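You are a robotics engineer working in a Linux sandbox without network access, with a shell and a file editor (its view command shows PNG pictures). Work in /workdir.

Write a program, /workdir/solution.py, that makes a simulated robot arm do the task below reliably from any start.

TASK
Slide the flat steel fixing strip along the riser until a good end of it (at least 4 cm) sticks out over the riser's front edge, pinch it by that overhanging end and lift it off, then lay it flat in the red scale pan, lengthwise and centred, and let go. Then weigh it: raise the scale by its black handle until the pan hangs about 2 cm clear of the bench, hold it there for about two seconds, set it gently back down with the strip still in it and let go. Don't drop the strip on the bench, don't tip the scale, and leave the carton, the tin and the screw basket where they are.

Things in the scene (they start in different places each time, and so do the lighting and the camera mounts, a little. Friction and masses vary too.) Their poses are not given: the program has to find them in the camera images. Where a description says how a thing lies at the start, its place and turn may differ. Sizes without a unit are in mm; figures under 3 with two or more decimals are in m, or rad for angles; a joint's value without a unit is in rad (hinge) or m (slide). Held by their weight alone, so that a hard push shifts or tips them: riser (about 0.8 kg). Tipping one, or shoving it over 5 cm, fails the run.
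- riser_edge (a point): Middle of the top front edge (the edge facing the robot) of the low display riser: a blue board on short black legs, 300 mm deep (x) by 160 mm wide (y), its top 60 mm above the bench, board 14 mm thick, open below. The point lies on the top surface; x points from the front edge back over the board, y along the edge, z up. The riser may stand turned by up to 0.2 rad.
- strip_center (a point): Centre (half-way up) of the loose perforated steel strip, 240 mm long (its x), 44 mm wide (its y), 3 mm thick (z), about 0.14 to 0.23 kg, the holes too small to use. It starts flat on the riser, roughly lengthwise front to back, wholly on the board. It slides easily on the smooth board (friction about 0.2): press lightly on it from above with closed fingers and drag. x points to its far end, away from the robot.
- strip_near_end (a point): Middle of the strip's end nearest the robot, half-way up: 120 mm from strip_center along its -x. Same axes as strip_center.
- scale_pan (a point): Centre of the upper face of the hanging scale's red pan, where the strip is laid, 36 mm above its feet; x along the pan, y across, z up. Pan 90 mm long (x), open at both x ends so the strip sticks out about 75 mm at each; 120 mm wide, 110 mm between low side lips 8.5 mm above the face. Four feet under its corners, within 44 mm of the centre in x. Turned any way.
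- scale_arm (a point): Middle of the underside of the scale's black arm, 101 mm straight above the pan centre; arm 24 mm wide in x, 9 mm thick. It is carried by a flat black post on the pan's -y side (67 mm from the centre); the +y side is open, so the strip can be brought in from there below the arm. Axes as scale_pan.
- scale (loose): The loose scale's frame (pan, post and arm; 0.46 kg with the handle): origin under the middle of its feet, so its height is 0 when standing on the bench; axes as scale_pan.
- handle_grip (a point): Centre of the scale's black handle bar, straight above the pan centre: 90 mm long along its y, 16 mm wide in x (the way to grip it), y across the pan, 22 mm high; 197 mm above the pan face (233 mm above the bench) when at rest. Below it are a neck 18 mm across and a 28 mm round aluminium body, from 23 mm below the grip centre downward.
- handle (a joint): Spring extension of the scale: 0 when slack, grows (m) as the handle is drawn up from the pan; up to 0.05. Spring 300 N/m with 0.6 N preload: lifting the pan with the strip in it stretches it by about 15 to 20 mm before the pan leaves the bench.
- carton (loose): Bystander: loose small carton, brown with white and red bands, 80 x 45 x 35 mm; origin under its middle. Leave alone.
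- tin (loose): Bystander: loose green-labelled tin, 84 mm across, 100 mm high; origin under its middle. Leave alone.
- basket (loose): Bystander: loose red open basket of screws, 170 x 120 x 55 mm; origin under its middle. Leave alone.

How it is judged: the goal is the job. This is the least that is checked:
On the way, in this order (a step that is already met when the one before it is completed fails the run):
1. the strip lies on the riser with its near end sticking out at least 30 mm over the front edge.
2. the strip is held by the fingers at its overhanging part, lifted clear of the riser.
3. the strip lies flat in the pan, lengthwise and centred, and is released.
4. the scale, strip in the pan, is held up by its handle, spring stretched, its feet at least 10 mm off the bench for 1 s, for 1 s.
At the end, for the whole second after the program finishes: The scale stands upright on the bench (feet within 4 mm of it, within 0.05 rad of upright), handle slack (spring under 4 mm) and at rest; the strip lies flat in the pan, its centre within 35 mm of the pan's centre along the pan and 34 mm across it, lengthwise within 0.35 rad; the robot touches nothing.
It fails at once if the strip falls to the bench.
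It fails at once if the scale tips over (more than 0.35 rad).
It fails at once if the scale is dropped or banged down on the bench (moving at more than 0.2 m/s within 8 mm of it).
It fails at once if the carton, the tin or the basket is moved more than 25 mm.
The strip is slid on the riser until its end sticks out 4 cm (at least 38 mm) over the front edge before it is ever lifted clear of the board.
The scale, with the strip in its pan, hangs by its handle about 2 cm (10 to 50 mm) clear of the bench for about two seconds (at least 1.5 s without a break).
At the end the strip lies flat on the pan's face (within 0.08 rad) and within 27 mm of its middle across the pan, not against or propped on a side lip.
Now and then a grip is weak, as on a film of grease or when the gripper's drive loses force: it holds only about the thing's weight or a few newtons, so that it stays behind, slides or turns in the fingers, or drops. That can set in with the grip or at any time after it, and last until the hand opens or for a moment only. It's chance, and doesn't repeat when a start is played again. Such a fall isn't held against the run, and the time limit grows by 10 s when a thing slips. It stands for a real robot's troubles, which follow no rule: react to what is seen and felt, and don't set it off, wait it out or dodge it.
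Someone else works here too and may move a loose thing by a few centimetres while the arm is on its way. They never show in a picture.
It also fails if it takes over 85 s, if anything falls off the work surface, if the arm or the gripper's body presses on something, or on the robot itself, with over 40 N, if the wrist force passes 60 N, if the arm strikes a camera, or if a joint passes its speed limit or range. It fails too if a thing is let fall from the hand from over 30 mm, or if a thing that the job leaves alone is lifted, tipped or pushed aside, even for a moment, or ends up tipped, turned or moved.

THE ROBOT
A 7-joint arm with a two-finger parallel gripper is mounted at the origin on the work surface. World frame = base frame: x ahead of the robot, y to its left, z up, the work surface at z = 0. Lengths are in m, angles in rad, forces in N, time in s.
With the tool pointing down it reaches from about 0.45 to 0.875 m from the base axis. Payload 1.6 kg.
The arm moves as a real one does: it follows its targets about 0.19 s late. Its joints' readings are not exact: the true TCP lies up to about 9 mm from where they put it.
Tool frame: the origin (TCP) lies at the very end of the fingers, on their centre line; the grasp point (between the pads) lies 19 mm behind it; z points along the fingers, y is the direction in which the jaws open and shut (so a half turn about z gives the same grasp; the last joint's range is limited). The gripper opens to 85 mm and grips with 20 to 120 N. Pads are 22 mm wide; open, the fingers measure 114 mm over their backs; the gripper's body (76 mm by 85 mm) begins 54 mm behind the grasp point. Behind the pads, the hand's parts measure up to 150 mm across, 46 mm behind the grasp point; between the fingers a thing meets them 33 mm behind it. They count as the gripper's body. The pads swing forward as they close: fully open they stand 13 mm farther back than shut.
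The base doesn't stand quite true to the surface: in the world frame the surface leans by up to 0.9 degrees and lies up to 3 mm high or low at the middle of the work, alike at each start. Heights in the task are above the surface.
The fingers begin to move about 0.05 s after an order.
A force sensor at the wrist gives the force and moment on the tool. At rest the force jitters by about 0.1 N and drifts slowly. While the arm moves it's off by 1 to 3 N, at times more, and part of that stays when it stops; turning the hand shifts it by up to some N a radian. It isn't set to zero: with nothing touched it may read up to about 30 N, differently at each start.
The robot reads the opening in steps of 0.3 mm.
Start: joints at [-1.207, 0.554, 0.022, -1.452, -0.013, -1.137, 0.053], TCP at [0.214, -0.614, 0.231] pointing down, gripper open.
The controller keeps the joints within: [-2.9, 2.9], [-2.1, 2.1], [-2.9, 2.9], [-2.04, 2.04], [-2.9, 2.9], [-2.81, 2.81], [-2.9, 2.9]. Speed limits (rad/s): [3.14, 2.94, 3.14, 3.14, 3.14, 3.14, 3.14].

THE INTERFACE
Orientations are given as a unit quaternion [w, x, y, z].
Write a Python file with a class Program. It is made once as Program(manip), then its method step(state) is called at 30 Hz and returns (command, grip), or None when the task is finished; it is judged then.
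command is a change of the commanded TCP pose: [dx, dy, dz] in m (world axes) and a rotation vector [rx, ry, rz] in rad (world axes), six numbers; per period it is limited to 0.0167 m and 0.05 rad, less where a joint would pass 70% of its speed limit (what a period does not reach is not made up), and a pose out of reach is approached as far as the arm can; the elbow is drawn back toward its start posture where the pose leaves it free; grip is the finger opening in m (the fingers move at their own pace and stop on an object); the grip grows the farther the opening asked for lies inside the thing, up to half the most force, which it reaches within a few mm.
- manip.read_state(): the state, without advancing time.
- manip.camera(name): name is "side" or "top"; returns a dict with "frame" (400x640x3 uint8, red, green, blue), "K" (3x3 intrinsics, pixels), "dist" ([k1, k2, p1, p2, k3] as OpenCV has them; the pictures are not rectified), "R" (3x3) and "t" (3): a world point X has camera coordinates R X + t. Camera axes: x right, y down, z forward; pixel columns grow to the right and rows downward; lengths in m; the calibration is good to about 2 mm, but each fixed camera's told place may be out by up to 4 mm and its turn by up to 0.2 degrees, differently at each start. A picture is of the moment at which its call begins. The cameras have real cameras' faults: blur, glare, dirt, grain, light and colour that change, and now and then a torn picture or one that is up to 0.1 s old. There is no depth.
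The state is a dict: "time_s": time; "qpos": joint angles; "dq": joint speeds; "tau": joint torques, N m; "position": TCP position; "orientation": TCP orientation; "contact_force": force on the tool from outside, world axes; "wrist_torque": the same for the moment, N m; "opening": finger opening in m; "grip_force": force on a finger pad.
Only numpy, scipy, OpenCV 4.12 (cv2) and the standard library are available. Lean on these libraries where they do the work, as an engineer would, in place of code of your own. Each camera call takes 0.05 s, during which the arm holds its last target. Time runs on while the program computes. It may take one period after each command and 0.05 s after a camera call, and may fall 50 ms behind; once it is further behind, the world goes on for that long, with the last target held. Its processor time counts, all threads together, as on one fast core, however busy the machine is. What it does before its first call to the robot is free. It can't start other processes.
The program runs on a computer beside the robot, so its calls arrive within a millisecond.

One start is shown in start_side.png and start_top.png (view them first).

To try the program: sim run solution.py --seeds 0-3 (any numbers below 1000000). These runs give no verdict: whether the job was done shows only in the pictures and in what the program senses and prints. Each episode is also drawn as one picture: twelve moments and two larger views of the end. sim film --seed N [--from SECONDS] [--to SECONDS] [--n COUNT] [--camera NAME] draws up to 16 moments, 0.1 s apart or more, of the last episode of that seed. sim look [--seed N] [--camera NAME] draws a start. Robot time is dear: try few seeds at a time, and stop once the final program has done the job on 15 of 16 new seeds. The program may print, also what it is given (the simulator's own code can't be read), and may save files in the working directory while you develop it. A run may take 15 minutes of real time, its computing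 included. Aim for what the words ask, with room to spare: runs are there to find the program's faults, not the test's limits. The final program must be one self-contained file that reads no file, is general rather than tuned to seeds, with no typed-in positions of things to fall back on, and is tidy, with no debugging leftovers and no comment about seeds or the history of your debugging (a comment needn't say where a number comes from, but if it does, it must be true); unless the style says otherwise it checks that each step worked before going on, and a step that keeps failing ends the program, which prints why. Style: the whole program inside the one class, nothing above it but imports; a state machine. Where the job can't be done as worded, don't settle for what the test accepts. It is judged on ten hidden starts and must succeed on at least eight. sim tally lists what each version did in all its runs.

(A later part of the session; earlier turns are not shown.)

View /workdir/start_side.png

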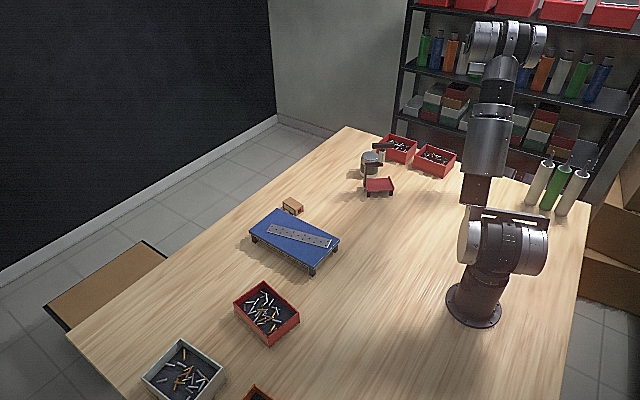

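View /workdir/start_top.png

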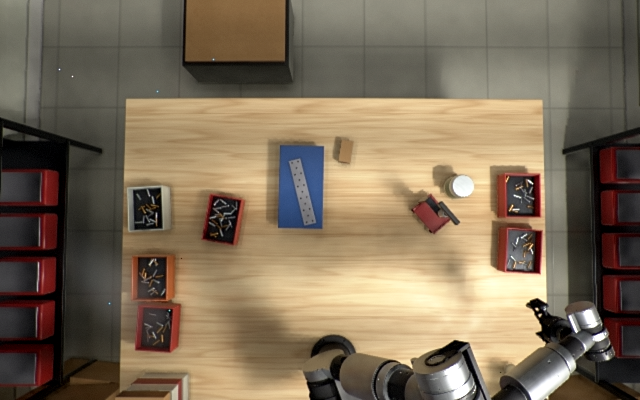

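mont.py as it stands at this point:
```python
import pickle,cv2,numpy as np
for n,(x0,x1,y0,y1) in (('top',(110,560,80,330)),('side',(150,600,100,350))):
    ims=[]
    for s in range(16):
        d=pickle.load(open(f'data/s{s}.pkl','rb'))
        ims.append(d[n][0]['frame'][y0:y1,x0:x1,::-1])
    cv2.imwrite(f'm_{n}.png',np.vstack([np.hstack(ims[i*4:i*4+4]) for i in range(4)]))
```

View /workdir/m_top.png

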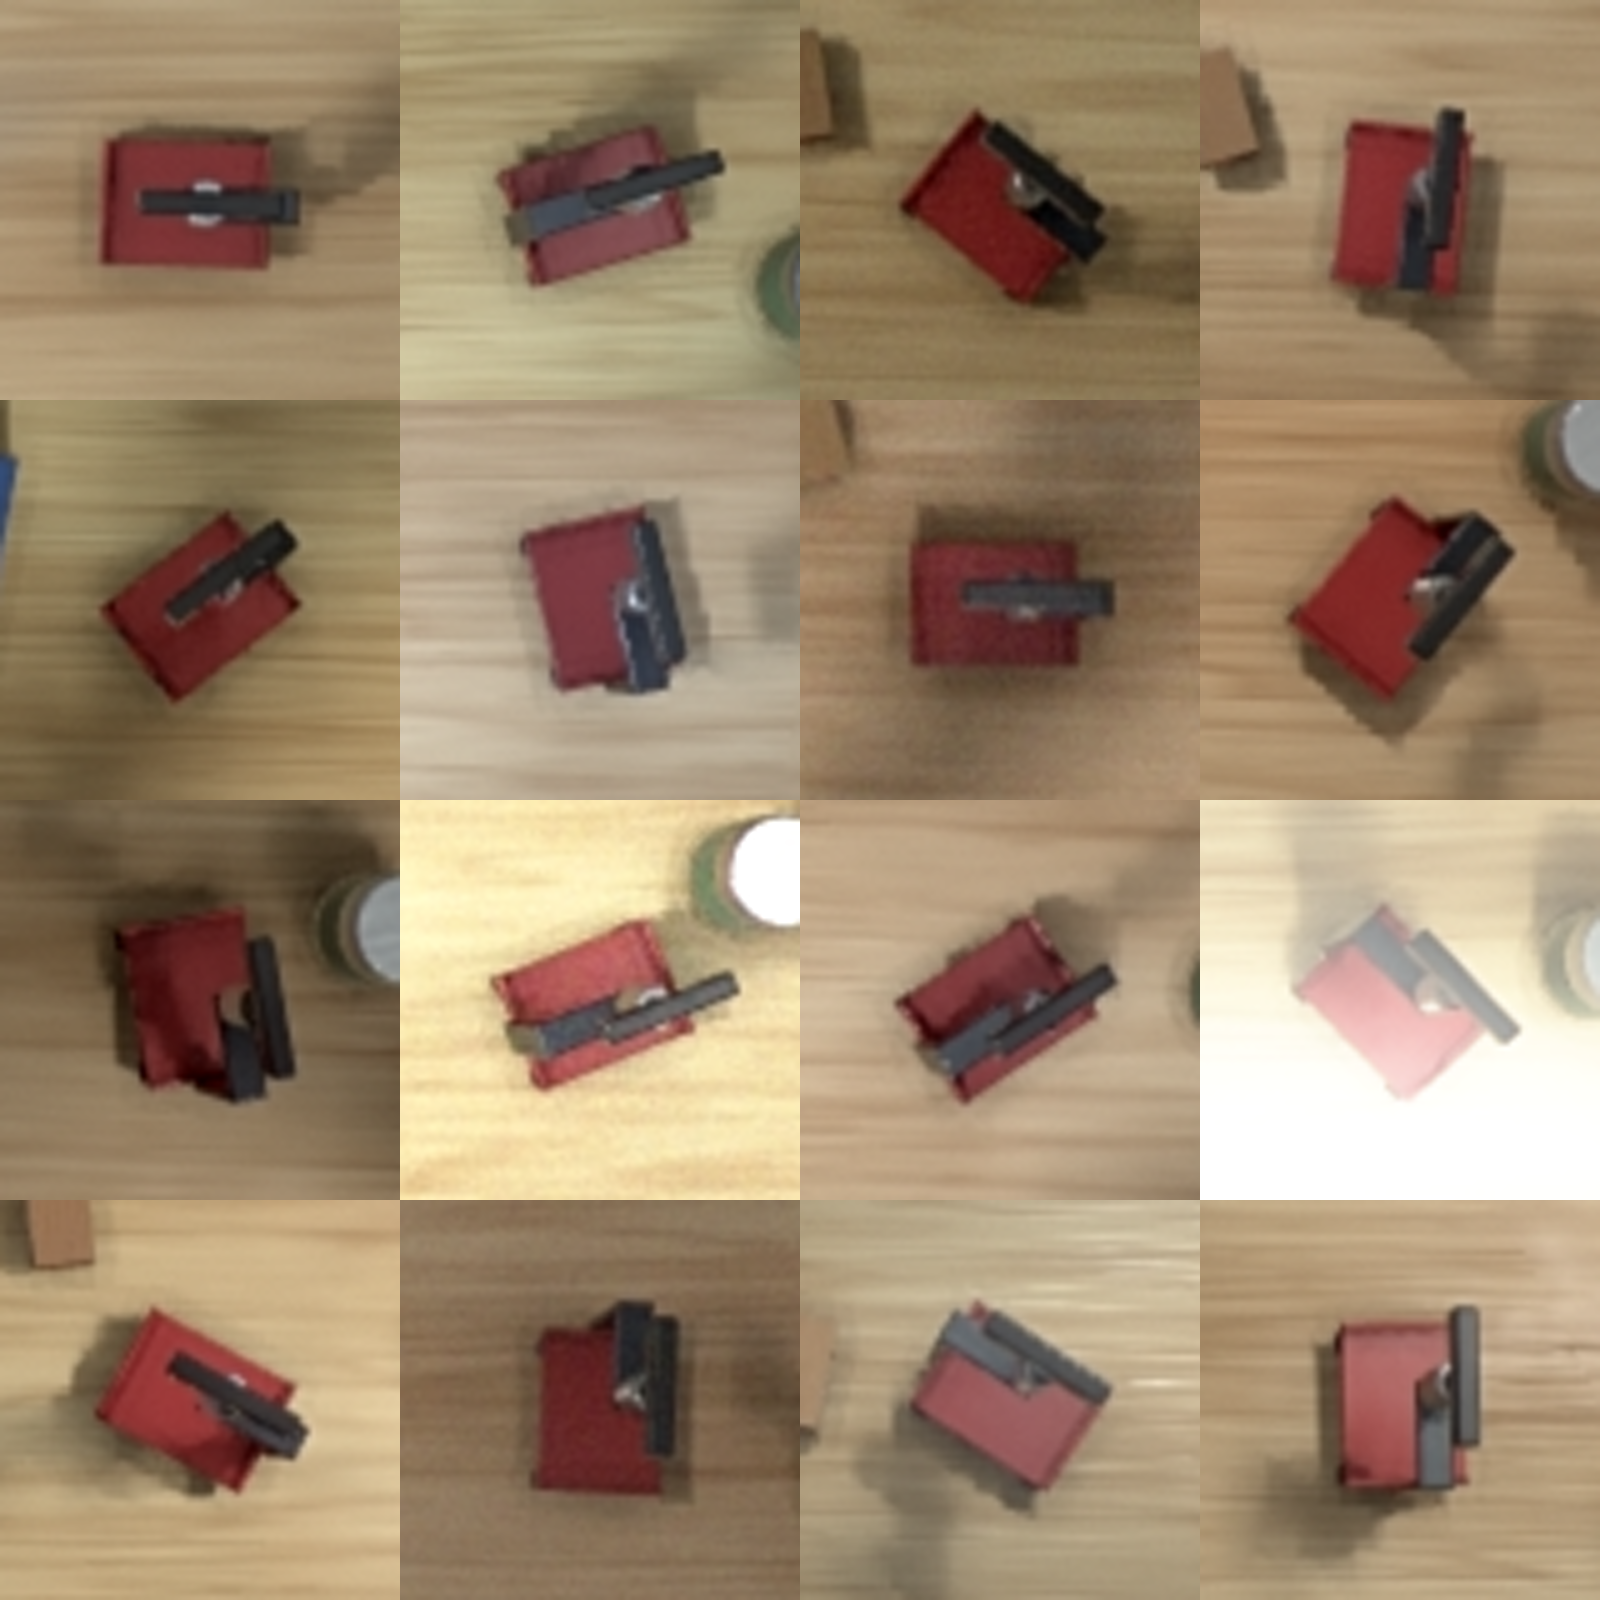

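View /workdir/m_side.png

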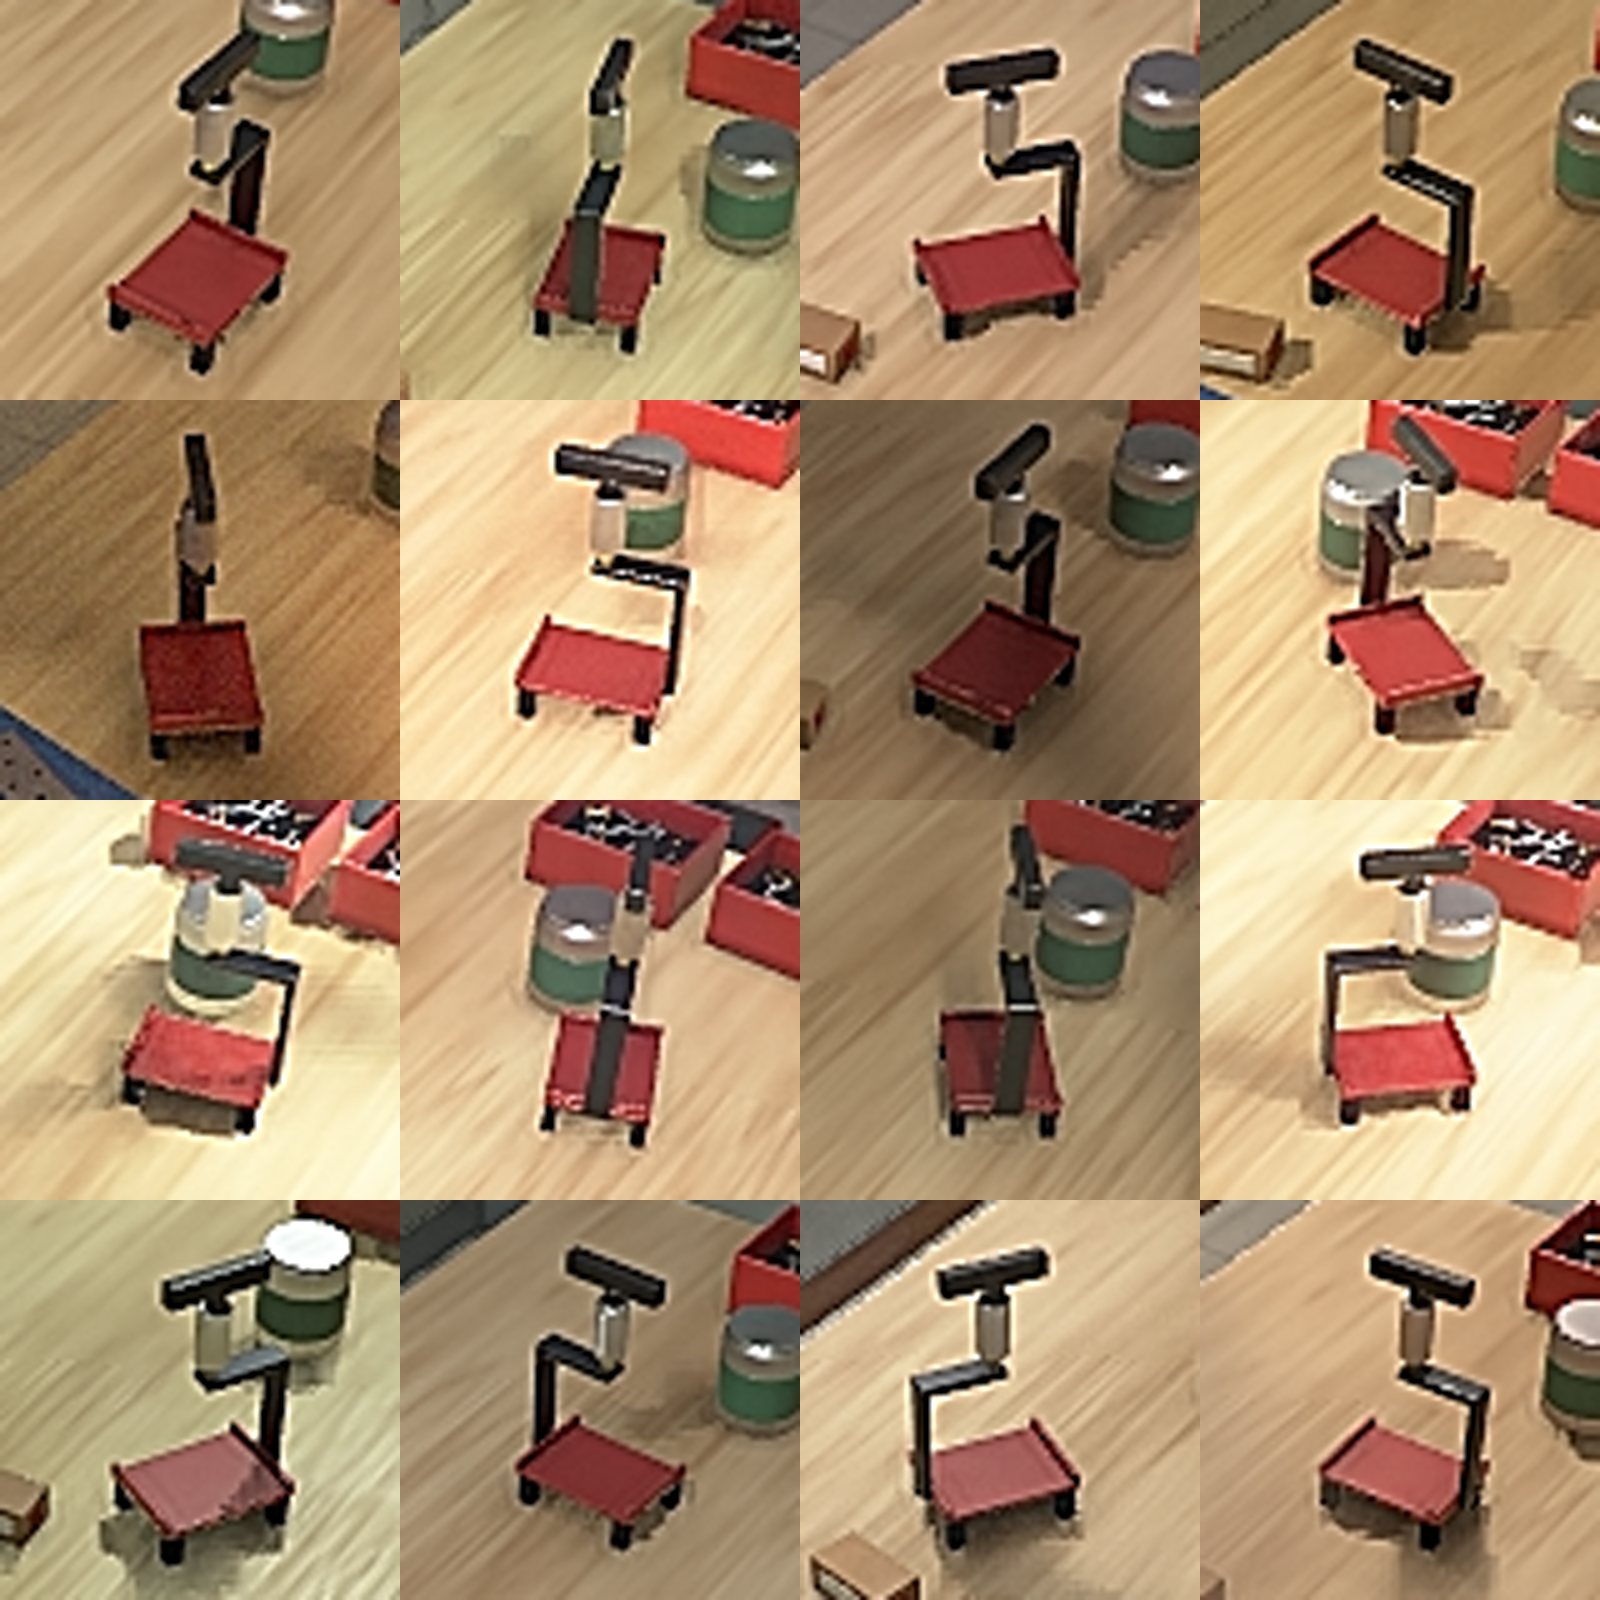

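```bash
cd /workdir; cat > vis.py <<'E'
import itertools
import cv2
import numpy as np
from scipy.optimize import least_squares
from scipy.spatial.transform import Rotation


class Vis:
    # ---- perception begin
    # Colour of each material as (log brightness, log red/green, log blue/green).
    WOOD, RED, BLACK, BLUE, STEEL, GREEN, BROWN = range(7)
    COLOURS = np.array([[0.0, 0.16, -0.25], [-0.6, 0.9, 0.0], [-1.0, 0.0, 0.0], [-0.4, -0.35, 0.5],
                        [0.0, 0.0, 0.0], [-0.5, -0.25, -0.2], [-0.25, 0.3, -0.3]])
    # Models: boxes as (centre, half sizes, material) in the thing's own frame.
    RISER = [((0, 0, 0.053), (0.15, 0.08, 0.007), BLUE)]
    STRIP = [((0, 0, 0), (0.12, 0.022, 0.0015), STEEL)]
    CARTON = [((0, 0, 0.0175), (0.04, 0.0225, 0.0175), BROWN)]
    SCALE = [((0, 0, 0.033), (0.045, 0.06, 0.003), RED),
             ((0, 0.0575, 0.04), (0.045, 0.0025, 0.0045), RED),
             ((0, -0.0575, 0.04), (0.045, 0.0025, 0.0045), RED),
             ((0, -0.067, 0.088), (0.012, 0.005, 0.058), BLACK),
             ((0, -0.03, 0.1415), (0.012, 0.042, 0.0045), BLACK),
             ((0, 0, 0.18), (0.012, 0.012, 0.03), STEEL),
             ((0, 0, 0.233), (0.008, 0.045, 0.011), BLACK),
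             ((0.037, 0.05, 0.015), (0.007, 0.007, 0.015), BLACK),
             ((0.037, -0.05, 0.015), (0.007, 0.007, 0.015), BLACK),
             ((-0.037, 0.05, 0.015), (0.007, 0.007, 0.015), BLACK),
             ((-0.037, -0.05, 0.015), (0.007, 0.007, 0.015), BLACK)]

    def _view(self, shots):
        """Median of three pictures, undistorted, as a map of colour features."""
        a, b, c = (shot["frame"] for shot in shots)
        K, R, t = (np.array(shots[0][key], float) for key in "KRt")
        frame = np.maximum(np.minimum(a, b), np.minimum(np.maximum(a, b), c))
        frame = cv2.undistort(frame, K, np.array(shots[0]["dist"], float))
        mix = np.array([[1 / 3, 1 / 3, 1 / 3], [1, -1, 0], [0, -1, 1]])
        features = cv2.transform(cv2.log(frame.astype(np.float32) + 20), mix)
        return {"features": cv2.GaussianBlur(features, (0, 0), 0.5), "P": K @ np.c_[R, t], "eye": -R.T @ t,
                "shift": np.zeros(2),"frame":frame}

    @staticmethod
    def _turn(pose):
        """Rotation matrices of poses given as (x, y, z, roll, pitch, yaw)."""
        return Rotation.from_euler("xyz", pose[..., 3:]).as_matrix()

    def _place(self, pose, points):
        """World coordinates of a thing's points, for one pose or many."""
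        return points @ np.swapaxes(self._turn(pose), -1, -2) + pose[..., None, :3]

    @staticmethod
    def _project(view, points):
        image = points @ view["P"][:, :3].T + view["P"][:, 3]
        return image[..., :2] / image[..., 2:] + view["shift"]

    @staticmethod
    def _rays(view, pixels):
        pixels = pixels - view["shift"]
        return np.c_[pixels, np.ones(len(pixels))] @ np.linalg.inv(view["P"][:, :3]).T

    @staticmethod
    def _sample(view, pixels):
        return cv2.remap(view["features"], pixels.astype(np.float32), None, cv2.INTER_LINEAR,
                         borderMode=cv2.BORDER_REPLICATE)

    def _cast(self, view, pixels, scene):
        """Depth and material of what each pixel shows of a list of (model, pose)."""
        rays = self._rays(view, pixels)
        depths, materials = [np.full((len(rays), 1), 9.0)], [self.WOOD]
        for model, pose in scene:
            turn = self._turn(pose)
            centre, half, material = (np.array(column) for column in zip(*model))
            centre = centre - (view["eye"] - pose[:3]) @ turn
            inverse = 1 / (rays @ turn + 1e-12)[:, None]
            near = (centre * inverse - half * abs(inverse)).max(-1)
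            far = (centre * inverse + half * abs(inverse)).min(-1)
            depths.append(np.where(near < far, near, np.inf))
            materials.extend(material)
        depths = np.hstack(depths)
        return depths.min(1), np.array(materials)[depths.argmin(1)]

    def _outline(self, view, model, pose, others=(), spacing=0.008):
        """Visible edge points of a model, their image normals and the colour step across each."""
        points, tangents = [], []
        for (centre, half, _), axis in itertools.product(model, range(3)):
            count = int(2 * half[axis] / spacing + 0.3)
            unit = np.array([(along, a, b) for along in (2 * np.arange(count) + 1) / max(count, 1) - 1
                             for a in (-1, 1) for b in (-1, 1)]).reshape(-1, 3)
            points.append(centre + np.roll(unit, axis, 1) * half)
            tangents.append(np.tile(np.eye(3)[axis], (len(unit), 1)))
        points, tangents = np.vstack(points), np.vstack(tangents)
        world = self._place(pose, points)
        pixels = self._project(view, world)
        along = self._project(view, self._place(pose, points + 1e-3 * tangents)) - pixels
        normals = along[:, ::-1] * (1, -1) / (np.linalg.norm(along, axis=1, keepdims=True) + 1e-9)
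        probes = np.vstack([pixels + 0.05 * normals, pixels - 0.05 * normals])
        depth, material = self._cast(view, probes, [(model, pose), *others])
        depth, material = depth.reshape(2, -1), material.reshape(2, -1)
        own_depth = world @ view["P"][2, :3] + view["P"][2, 3]
        keep = (material[0] != material[1]) & (depth.min(0) > own_depth - 0.003)
        step = self.COLOURS[material[0, keep]] - self.COLOURS[material[1, keep]]
        return points[keep], normals[keep], step / np.linalg.norm(step, axis=1, keepdims=True)

    def _score(self, view, outline, poses, reach=1.3):
        """How well each pose's outline matches the picture: 1 is perfect, 0 is chance."""
        points, normals, steps = outline
        pixels = self._project(view, self._place(poses, points))
        seen = self._sample(view, pixels + reach * normals) - self._sample(view, pixels - reach * normals)
        agree = np.einsum("pnc,nc->pn", seen, steps.astype(np.float32))
        return (agree / np.sqrt(np.einsum("pnc,pnc->pn", seen, seen) + 0.12 ** 2)).mean(1)

    def _search(self, views, model, guess, span, yaw_span, others=(), step=(0.006, 0.006, 0.08), spacing=0.015):
        """Best (score, pose) on a grid of shifts and turns about a guess."""
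        def grid(half, pitch):
            return np.arange(-round(half / pitch), round(half / pitch) + 1) * pitch
        shifts = np.array(list(itertools.product(grid(span, step[0]), grid(span, step[1]), [0.0])))
        best = (-1.0, guess)
        for yaw in guess[5] + grid(yaw_span, step[2]):
            pose = np.r_[guess[:5], yaw]
            poses = np.tile(pose, (len(shifts), 1))
            poses[:, :3] += Rotation.from_euler("z", yaw).apply(shifts)
            scores = np.mean([self._score(view, self._outline(view, model, pose, others, spacing), poses, 1.6)
                              for view in views], 0)
            if scores.max() > best[0]:
                best = (scores.max(), poses[scores.argmax()])
        return best

    def _refine(self, views, model, guess, others=(), freedom=(1, 1, 0, 0, 0, 1)):
        """Fit a model's outline to the nearest matching edges; returns (score per view, pose)."""
        pose, free = guess.copy(), np.flatnonzero(freedom)
        slack = np.array([0.01, 0.01, 0.01, 0.1, 0.1, 0.1])[free]
        for reach in (3.0, 2.0, 1.5):
            offsets = np.arange(-reach, reach + 0.01, 0.25)
            outlines = [self._outline(view, model, pose, others) for view in views]
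            matches = []
            for view, (points, normals, steps) in zip(views, outlines):
                pixels = self._project(view, self._place(pose, points))
                line = pixels + offsets[:, None, None] * normals
                seen = self._sample(view, line + 0.7 * normals) - self._sample(view, line - 0.7 * normals)
                agree = (seen * steps).sum(-1)
                peak, index = agree.argmax(0), np.arange(len(points))
                quality = agree[peak, index] / np.hypot(np.linalg.norm(seen[peak, index], axis=1), 0.1)
                good = (peak > 0) & (peak < len(offsets) - 1) & (quality > 0.3)
                matches.append((view, points[good], normals[good], line[peak, index][good], quality[good]))

            def misfit(values):
                pose[free] = values
                gaps = [weight * ((self._project(view, self._place(pose, points)) - edge) * normals).sum(1)
                        for view, points, normals, edge, weight in matches]
                return np.concatenate([*gaps, 0.3 * (values - guess[free]) / slack])
            pose[free] = least_squares(misfit, pose[free], loss="cauchy", f_scale=0.5, x_scale=slack,
                                       max_nfev=8).x
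        return np.array([self._score(view, outline, pose[None])[0] for view, outline in zip(views, outlines)]), pose

    def _plan_view(self, view, height):
        """Colour features on a level plane over the work area, and the world point of each cell."""
        x, y = np.meshgrid(np.arange(0.3, 1.05, 0.004), np.arange(-0.75, 0.6, 0.004), indexing="ij")
        points = np.dstack([x, y, np.full_like(x, height)])
        return self._sample(view, self._project(view, points)), points

    @staticmethod
    def _peaks(response, points, count):
        """World points of the strongest well-separated maxima of a response map."""
        rows, columns = np.nonzero(response == cv2.dilate(response, np.ones((21, 21))))
        order = np.argsort(-response[rows, columns])[:count]
        return points[rows[order], columns[order]]
    # ---- perception end

    def draw(self, view, model, pose, others=(), r=55, k=4):
        c=self._project(view,self._place(pose,np.mean([m[0] for m in model],0)[None]))[0].round().astype(int)
        f=cv2.copyMakeBorder(view['frame'],r,r,r,r,cv2.BORDER_CONSTANT)
        im=cv2.resize(f[c[1]:c[1]+2*r,c[0]:c[0]+2*r,::-1],None,fx=k,fy=k,interpolation=cv2.INTER_CUBIC)
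        p=self._project(view,self._place(pose,self._outline(view,model,pose,others,0.006)[0]))
        for q in (p-c+r+.5)*k-.5: cv2.circle(im,tuple(q.round().astype(int)),1,(0,255,0),-1)
        return im
E
cat > t1.py <<'E'
from vis import *
import pickle,time
cv2.setNumThreads(1)
np.set_printoptions(precision=3,suppress=True,linewidth=170)
V=Vis(); I=[];J=[]
for s in range(16):
    d=pickle.load(open(f'data/s{s}.pkl','rb'))
    t0=time.process_time()
    top,side=V._view(d['top'][:3]),V._view(d['side'][:3])
    f,pts=V._plan_view(top,0.06)
    blue=cv2.blur(f[...,2]-f[...,1],(75,40))
    p=V._peaks(blue,pts,1)[0]
    sc,r=V._search([top],V.RISER,np.r_[p[:2],0,0,0,0],0.03,0.3,step=(.006,.006,.05),spacing=.02)
    sc2,r=V._refine([top],V.RISER,r)
    _,r2=V._search([side],V.RISER,r,0.024,0)
    sc3,r2=V._refine([side],V.RISER,r2)
    _,r3=V._refine([top,side],V.RISER,r,freedom=(1,1,1,0,0,1))
    side['shift']=V._project(side,r2[None,:3])[0]-V._project(side,r[None,:3])[0]
    t1=time.process_time()
    print(s,'riser',r,sc2,sc3,r2-r,r3[2].round(4),side['shift'],round(t1-t0,2))
    o=[(V.RISER,r)]
    sc,q=V._search([top,side],V.STRIP,r+[0,0,.0615,0,0,0],0.06,0.6,o,step=(.008,.006,.05),spacing=.02)
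    sc2,q=V._refine([top,side],V.STRIP,q,o)
    t2=time.process_time()
    print('   strip',q,sc2,round(t2-t1,2),round(q[5]-r[5],2))
    I+=[V.draw(top,V.STRIP,q,o),V.draw(side,V.STRIP,q,o)]
    f,pts=V._plan_view(top,0.036)
    red=cv2.GaussianBlur(f[...,1],(0,0),7)
    res=[V._search([top],V.SCALE,np.r_[p[:2],0,0,0,0],0.024,np.pi,step=(.008,.008,.2),spacing=.02) for p in V._peaks(red,pts,3)]
    sc,c=max(res,key=lambda a:a[0])
    r2=[V._refine([top,side],V.SCALE,V._search([top,side],V.SCALE,c+[0,0,0,0,0,k*np.pi],.012,.16)[1]) for k in (0,1)]
    sc2,c=max(r2,key=lambda a:a[0].sum())
    _,c3=V._refine([top],V.SCALE,c); _,c4=V._refine([side],V.SCALE,c)
    print('   scale',c,np.array([a[0] for a in res]),r2[0][0],r2[1][0],c4-c3,round(time.process_time()-t2,2))
    J+=[V.draw(top,V.SCALE,c3,r=40,k=5),V.draw(side,V.SCALE,c4,r=40,k=5)]
for n,X in (('a',I),('b',J)):
    cv2.imwrite(f'm_{n}.png',np.vstack([np.hstack(X[i*4:i*4+4]) for i in range(4,8)]))
E
OMP_NUM_THREADS=1 OPENBLAS_NUM_THREADS=1 python3 t1.py
```

View /workdir/m_b.png

View /workdir/m_a.png

```text
0 riser [ 0.631  0.221  0.     0.     0.    -0.2  ] [0.379] [0.802] [ 0.029 -0.007  0.     0.     0.     0.008] 0.0 [-4.811 -4.777] 0.06
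   strip [ 0.684  0.211  0.061  0.     0.    -0.072] [0.596 0.591] 0.09 0.13
   scale [ 0.594 -0.63   0.     0.     0.    -1.133] [0.227 0.26  0.364] [0.239 0.001] [0.148 0.005] [-0.008  0.002  0.     0.     0.    -0.081] 0.31
1 riser [0.734 0.189 0.    0.    0.    0.176] [0.447] [0.469] [-0.006 -0.004  0.     0.     0.    -0.   ] 0.0031 [ 1.882 -0.07 ] 0.06
   strip [0.677 0.166 0.061 0.    0.    0.438] [0.7   0.392] 0.09 0.26
   scale [ 0.611 -0.587  0.     0.     0.     0.644] [0.247 0.216 0.395] [0.249 0.289] [0.165 0.076] [-0.     0.008  0.     0.     0.     0.053] 0.32
2 riser [0.516 0.359 0.    0.    0.    0.032] [0.194] [0.192] [ 0.008 -0.002  0.     0.     0.    -0.006] 0.0028 [-1.645 -1.641] 0.05
   strip [ 0.517  0.38   0.061  0.     0.    -0.163] [0.229 0.404] 0.08 -0.2
   scale [ 0.644 -0.172  0.     0.     0.    -0.666] [0.827 0.256 0.284] [0.762 0.232] [0.383 0.399] [-0.011  0.016  0.     0.     0.     0.016] 0.31
3 riser [0.6   0.128 0.    0.    0.    0.033] [0.408] [0.523] [-0.001  0.004  0.     0.     0.    -0.   ] -0.004 [-0.522  0.809] 0.06
   strip [0.658 0.102 0.061 0.    0.    0.001] [0.674 0.614] 0.09 -0.03
   scale [ 0.379 -0.638  0.     0.     0.    -1.855] [0.279 0.423 0.367] [0.324 0.186] [0.207 0.173] [0.    0.014 0.    0.    0.    0.197] 0.36
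4 riser [ 0.654  0.116  0.     0.     0.    -0.178] [0.42] [0.696] [-0.033  0.007  0.     0.     0.     0.012] -0.0049 [5.889 4.801] 0.05
   strip [ 0.605  0.113  0.061  0.     0.    -0.359] [0.121 0.763] 0.09 -0.18
   scale [ 0.568 -0.734  0.     0.     0.    -2.601] [0.231 0.215 0.24 ] [0.155 0.189] [0.159 0.056] [-0.007 -0.003  0.     0.     0.    -0.038] 0.33
5 riser [ 0.738  0.095  0.     0.     0.    -0.088] [0.422] [0.682] [-0.034  0.008  0.     0.     0.     0.   ] -0.0049 [5.605 4.453] 0.05
   strip [ 0.679  0.111  0.061  0.     0.    -0.494] [0.108 0.707] 0.09 -0.41
   scale [ 0.615 -0.618  0.     0.     0.     0.682] [0.188 0.219 0.381] [0.349 0.111] [0.162 0.144] [-0.    -0.012  0.     0.     0.     0.134] 0.34
6 riser [ 0.657  0.19   0.     0.     0.    -0.051] [0.584] [0.82] [-0.042  0.001  0.     0.     0.    -0.004] -0.0022 [8.731 5.371] 0.05
   strip [ 0.615  0.178  0.061  0.     0.    -0.077] [0.644 0.693] 0.09 -0.03
   scale [ 0.571 -0.738  0.     0.     0.    -1.938] [0.251 0.244 0.285] [0.274 0.081] [0.138 0.059] [-0.002  0.001  0.     0.     0.    -0.126] 0.33
7 riser [ 0.609  0.325  0.     0.     0.    -0.162] [0.296] [0.234] [ 0.009 -0.003  0.     0.     0.     0.018] 0.0011 [-1.465 -1.684] 0.05
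   strip [ 0.592  0.334  0.061  0.     0.    -0.11 ] [0.45 0.33] 0.09 0.05
   scale [ 0.477 -0.301  0.     0.     0.     0.869] [0.787 0.252 0.244] [0.726 0.592] [0.521 0.37 ] [-0.005  0.01   0.     0.     0.     0.008] 0.33
8 riser [ 0.673  0.27   0.     0.     0.    -0.319] [0.24] [0.228] [-0.017 -0.016  0.     0.     0.     0.018] -0.0065 [ 6.544 -0.893] 0.06
   strip [0.63  0.218 0.061 0.    0.    0.403] [0.299 0.393] 0.09 0.72
   scale [ 0.479 -0.317  0.     0.     0.    -1.35 ] [0.784 0.216 0.387] [0.726 0.153] [0.326 0.254] [-0.006  0.011  0.     0.     0.    -0.165] 0.33
9 riser [0.628 0.158 0.    0.    0.    0.109] [0.39] [0.746] [0.035 0.018 0.    0.    0.    0.004] -0.0143 [-10.474  -1.229] 0.05
   strip [0.684 0.183 0.061 0.    0.    0.083] [0.636 0.386] 0.1 -0.03
   scale [ 0.596 -0.622  0.     0.     0.    -1.157] [0.26  0.292 0.357] [0.296 0.131] [0.248 0.168] [-0.003  0.006  0.     0.     0.    -0.031] 0.33
10 riser [0.57  0.296 0.    0.    0.    0.289] [0.179] [0.196] [ 0.019 -0.002  0.     0.     0.     0.023] -0.0026 [-3.83  -3.029] 0.06
   strip [ 0.574  0.227  0.061  0.     0.    -0.078] [0.31  0.219] 0.09 -0.37
   scale [ 0.566 -0.761  0.     0.     0.    -0.014] [0.236 0.277 0.273] [0.238 0.104] [0.182 0.104] [-0.002  0.001  0.     0.     0.    -0.068] 0.33
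11 riser [ 0.62   0.114  0.     0.     0.    -0.186] [0.289] [0.403] [ 0.021 -0.005  0.     0.     0.    -0.004] -0.0002 [-3.581 -3.024] 0.06
   strip [0.67  0.092 0.061 0.    0.    0.081] [0.609 0.576] 0.09 0.27
   scale [0.6   0.418 0.    0.    0.    2.205] [0.317 0.442 0.285] [0.41  0.067] [0.287 0.065] [ 0.005  0.001  0.     0.     0.    -0.046] 0.35
12 riser [ 0.521  0.312  0.     0.     0.    -0.122] [0.561] [0.803] [ 0.028 -0.006  0.     0.     0.    -0.006] 0.0015 [-5.183 -5.132] 0.06
   strip [ 0.56   0.311  0.061  0.     0.    -0.23 ] [0.714 0.625] 0.09 -0.11
   scale [ 0.526 -0.149  0.     0.     0.     2.669] [0.218 0.794 0.207] [ 0.669 -0.109] [ 0.577 -0.011] [0.001 0.002 0.    0.    0.    0.114] 0.31
13 riser [ 0.592  0.305  0.     0.     0.    -0.25 ] [0.186] [0.432] [-0.024 -0.019  0.     0.     0.     0.154] 0.0028 [ 9.065 -0.358] 0.06
   strip [0.648 0.316 0.061 0.    0.    0.126] [0.054 0.601] 0.09 0.38
   scale [ 0.621 -0.27   0.     0.     0.     1.475] [0.813 0.225 0.253] [ 0.778 -0.084] [0.376 0.088] [ 0.01  -0.001  0.     0.     0.    -0.072] 0.32
14 riser [0.504 0.279 0.    0.    0.    0.148] [0.591] [0.727] [ 0.028 -0.004  0.     0.     0.    -0.005] 0.0092 [-5.908 -4.799] 0.06
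   strip [0.516 0.3   0.061 0.    0.    0.201] [0.903 0.237] 0.09 0.05
   scale [ 0.391 -0.635  0.     0.     0.     1.512] [0.228 0.234 0.359] [0.252 0.138] [0.336 0.089] [0.001 0.    0.    0.    0.    0.1  ] 0.32
15 riser [0.561 0.34  0.    0.    0.    0.179] [0.272] [0.194] [ 0.011 -0.024  0.     0.     0.    -0.07 ] 0.0017 [ 2.345 -6.363] 0.06
   strip [ 0.586  0.281  0.061  0.     0.    -0.461] [0.378 0.111] 0.09 -0.64
   scale [ 0.372 -0.769  0.     0.     0.     4.474] [0.221 0.191 0.2  ] [0.24  0.156] [0.163 0.258] [0.005 0.006 0.    0.    0.    0.053] 0.33
```

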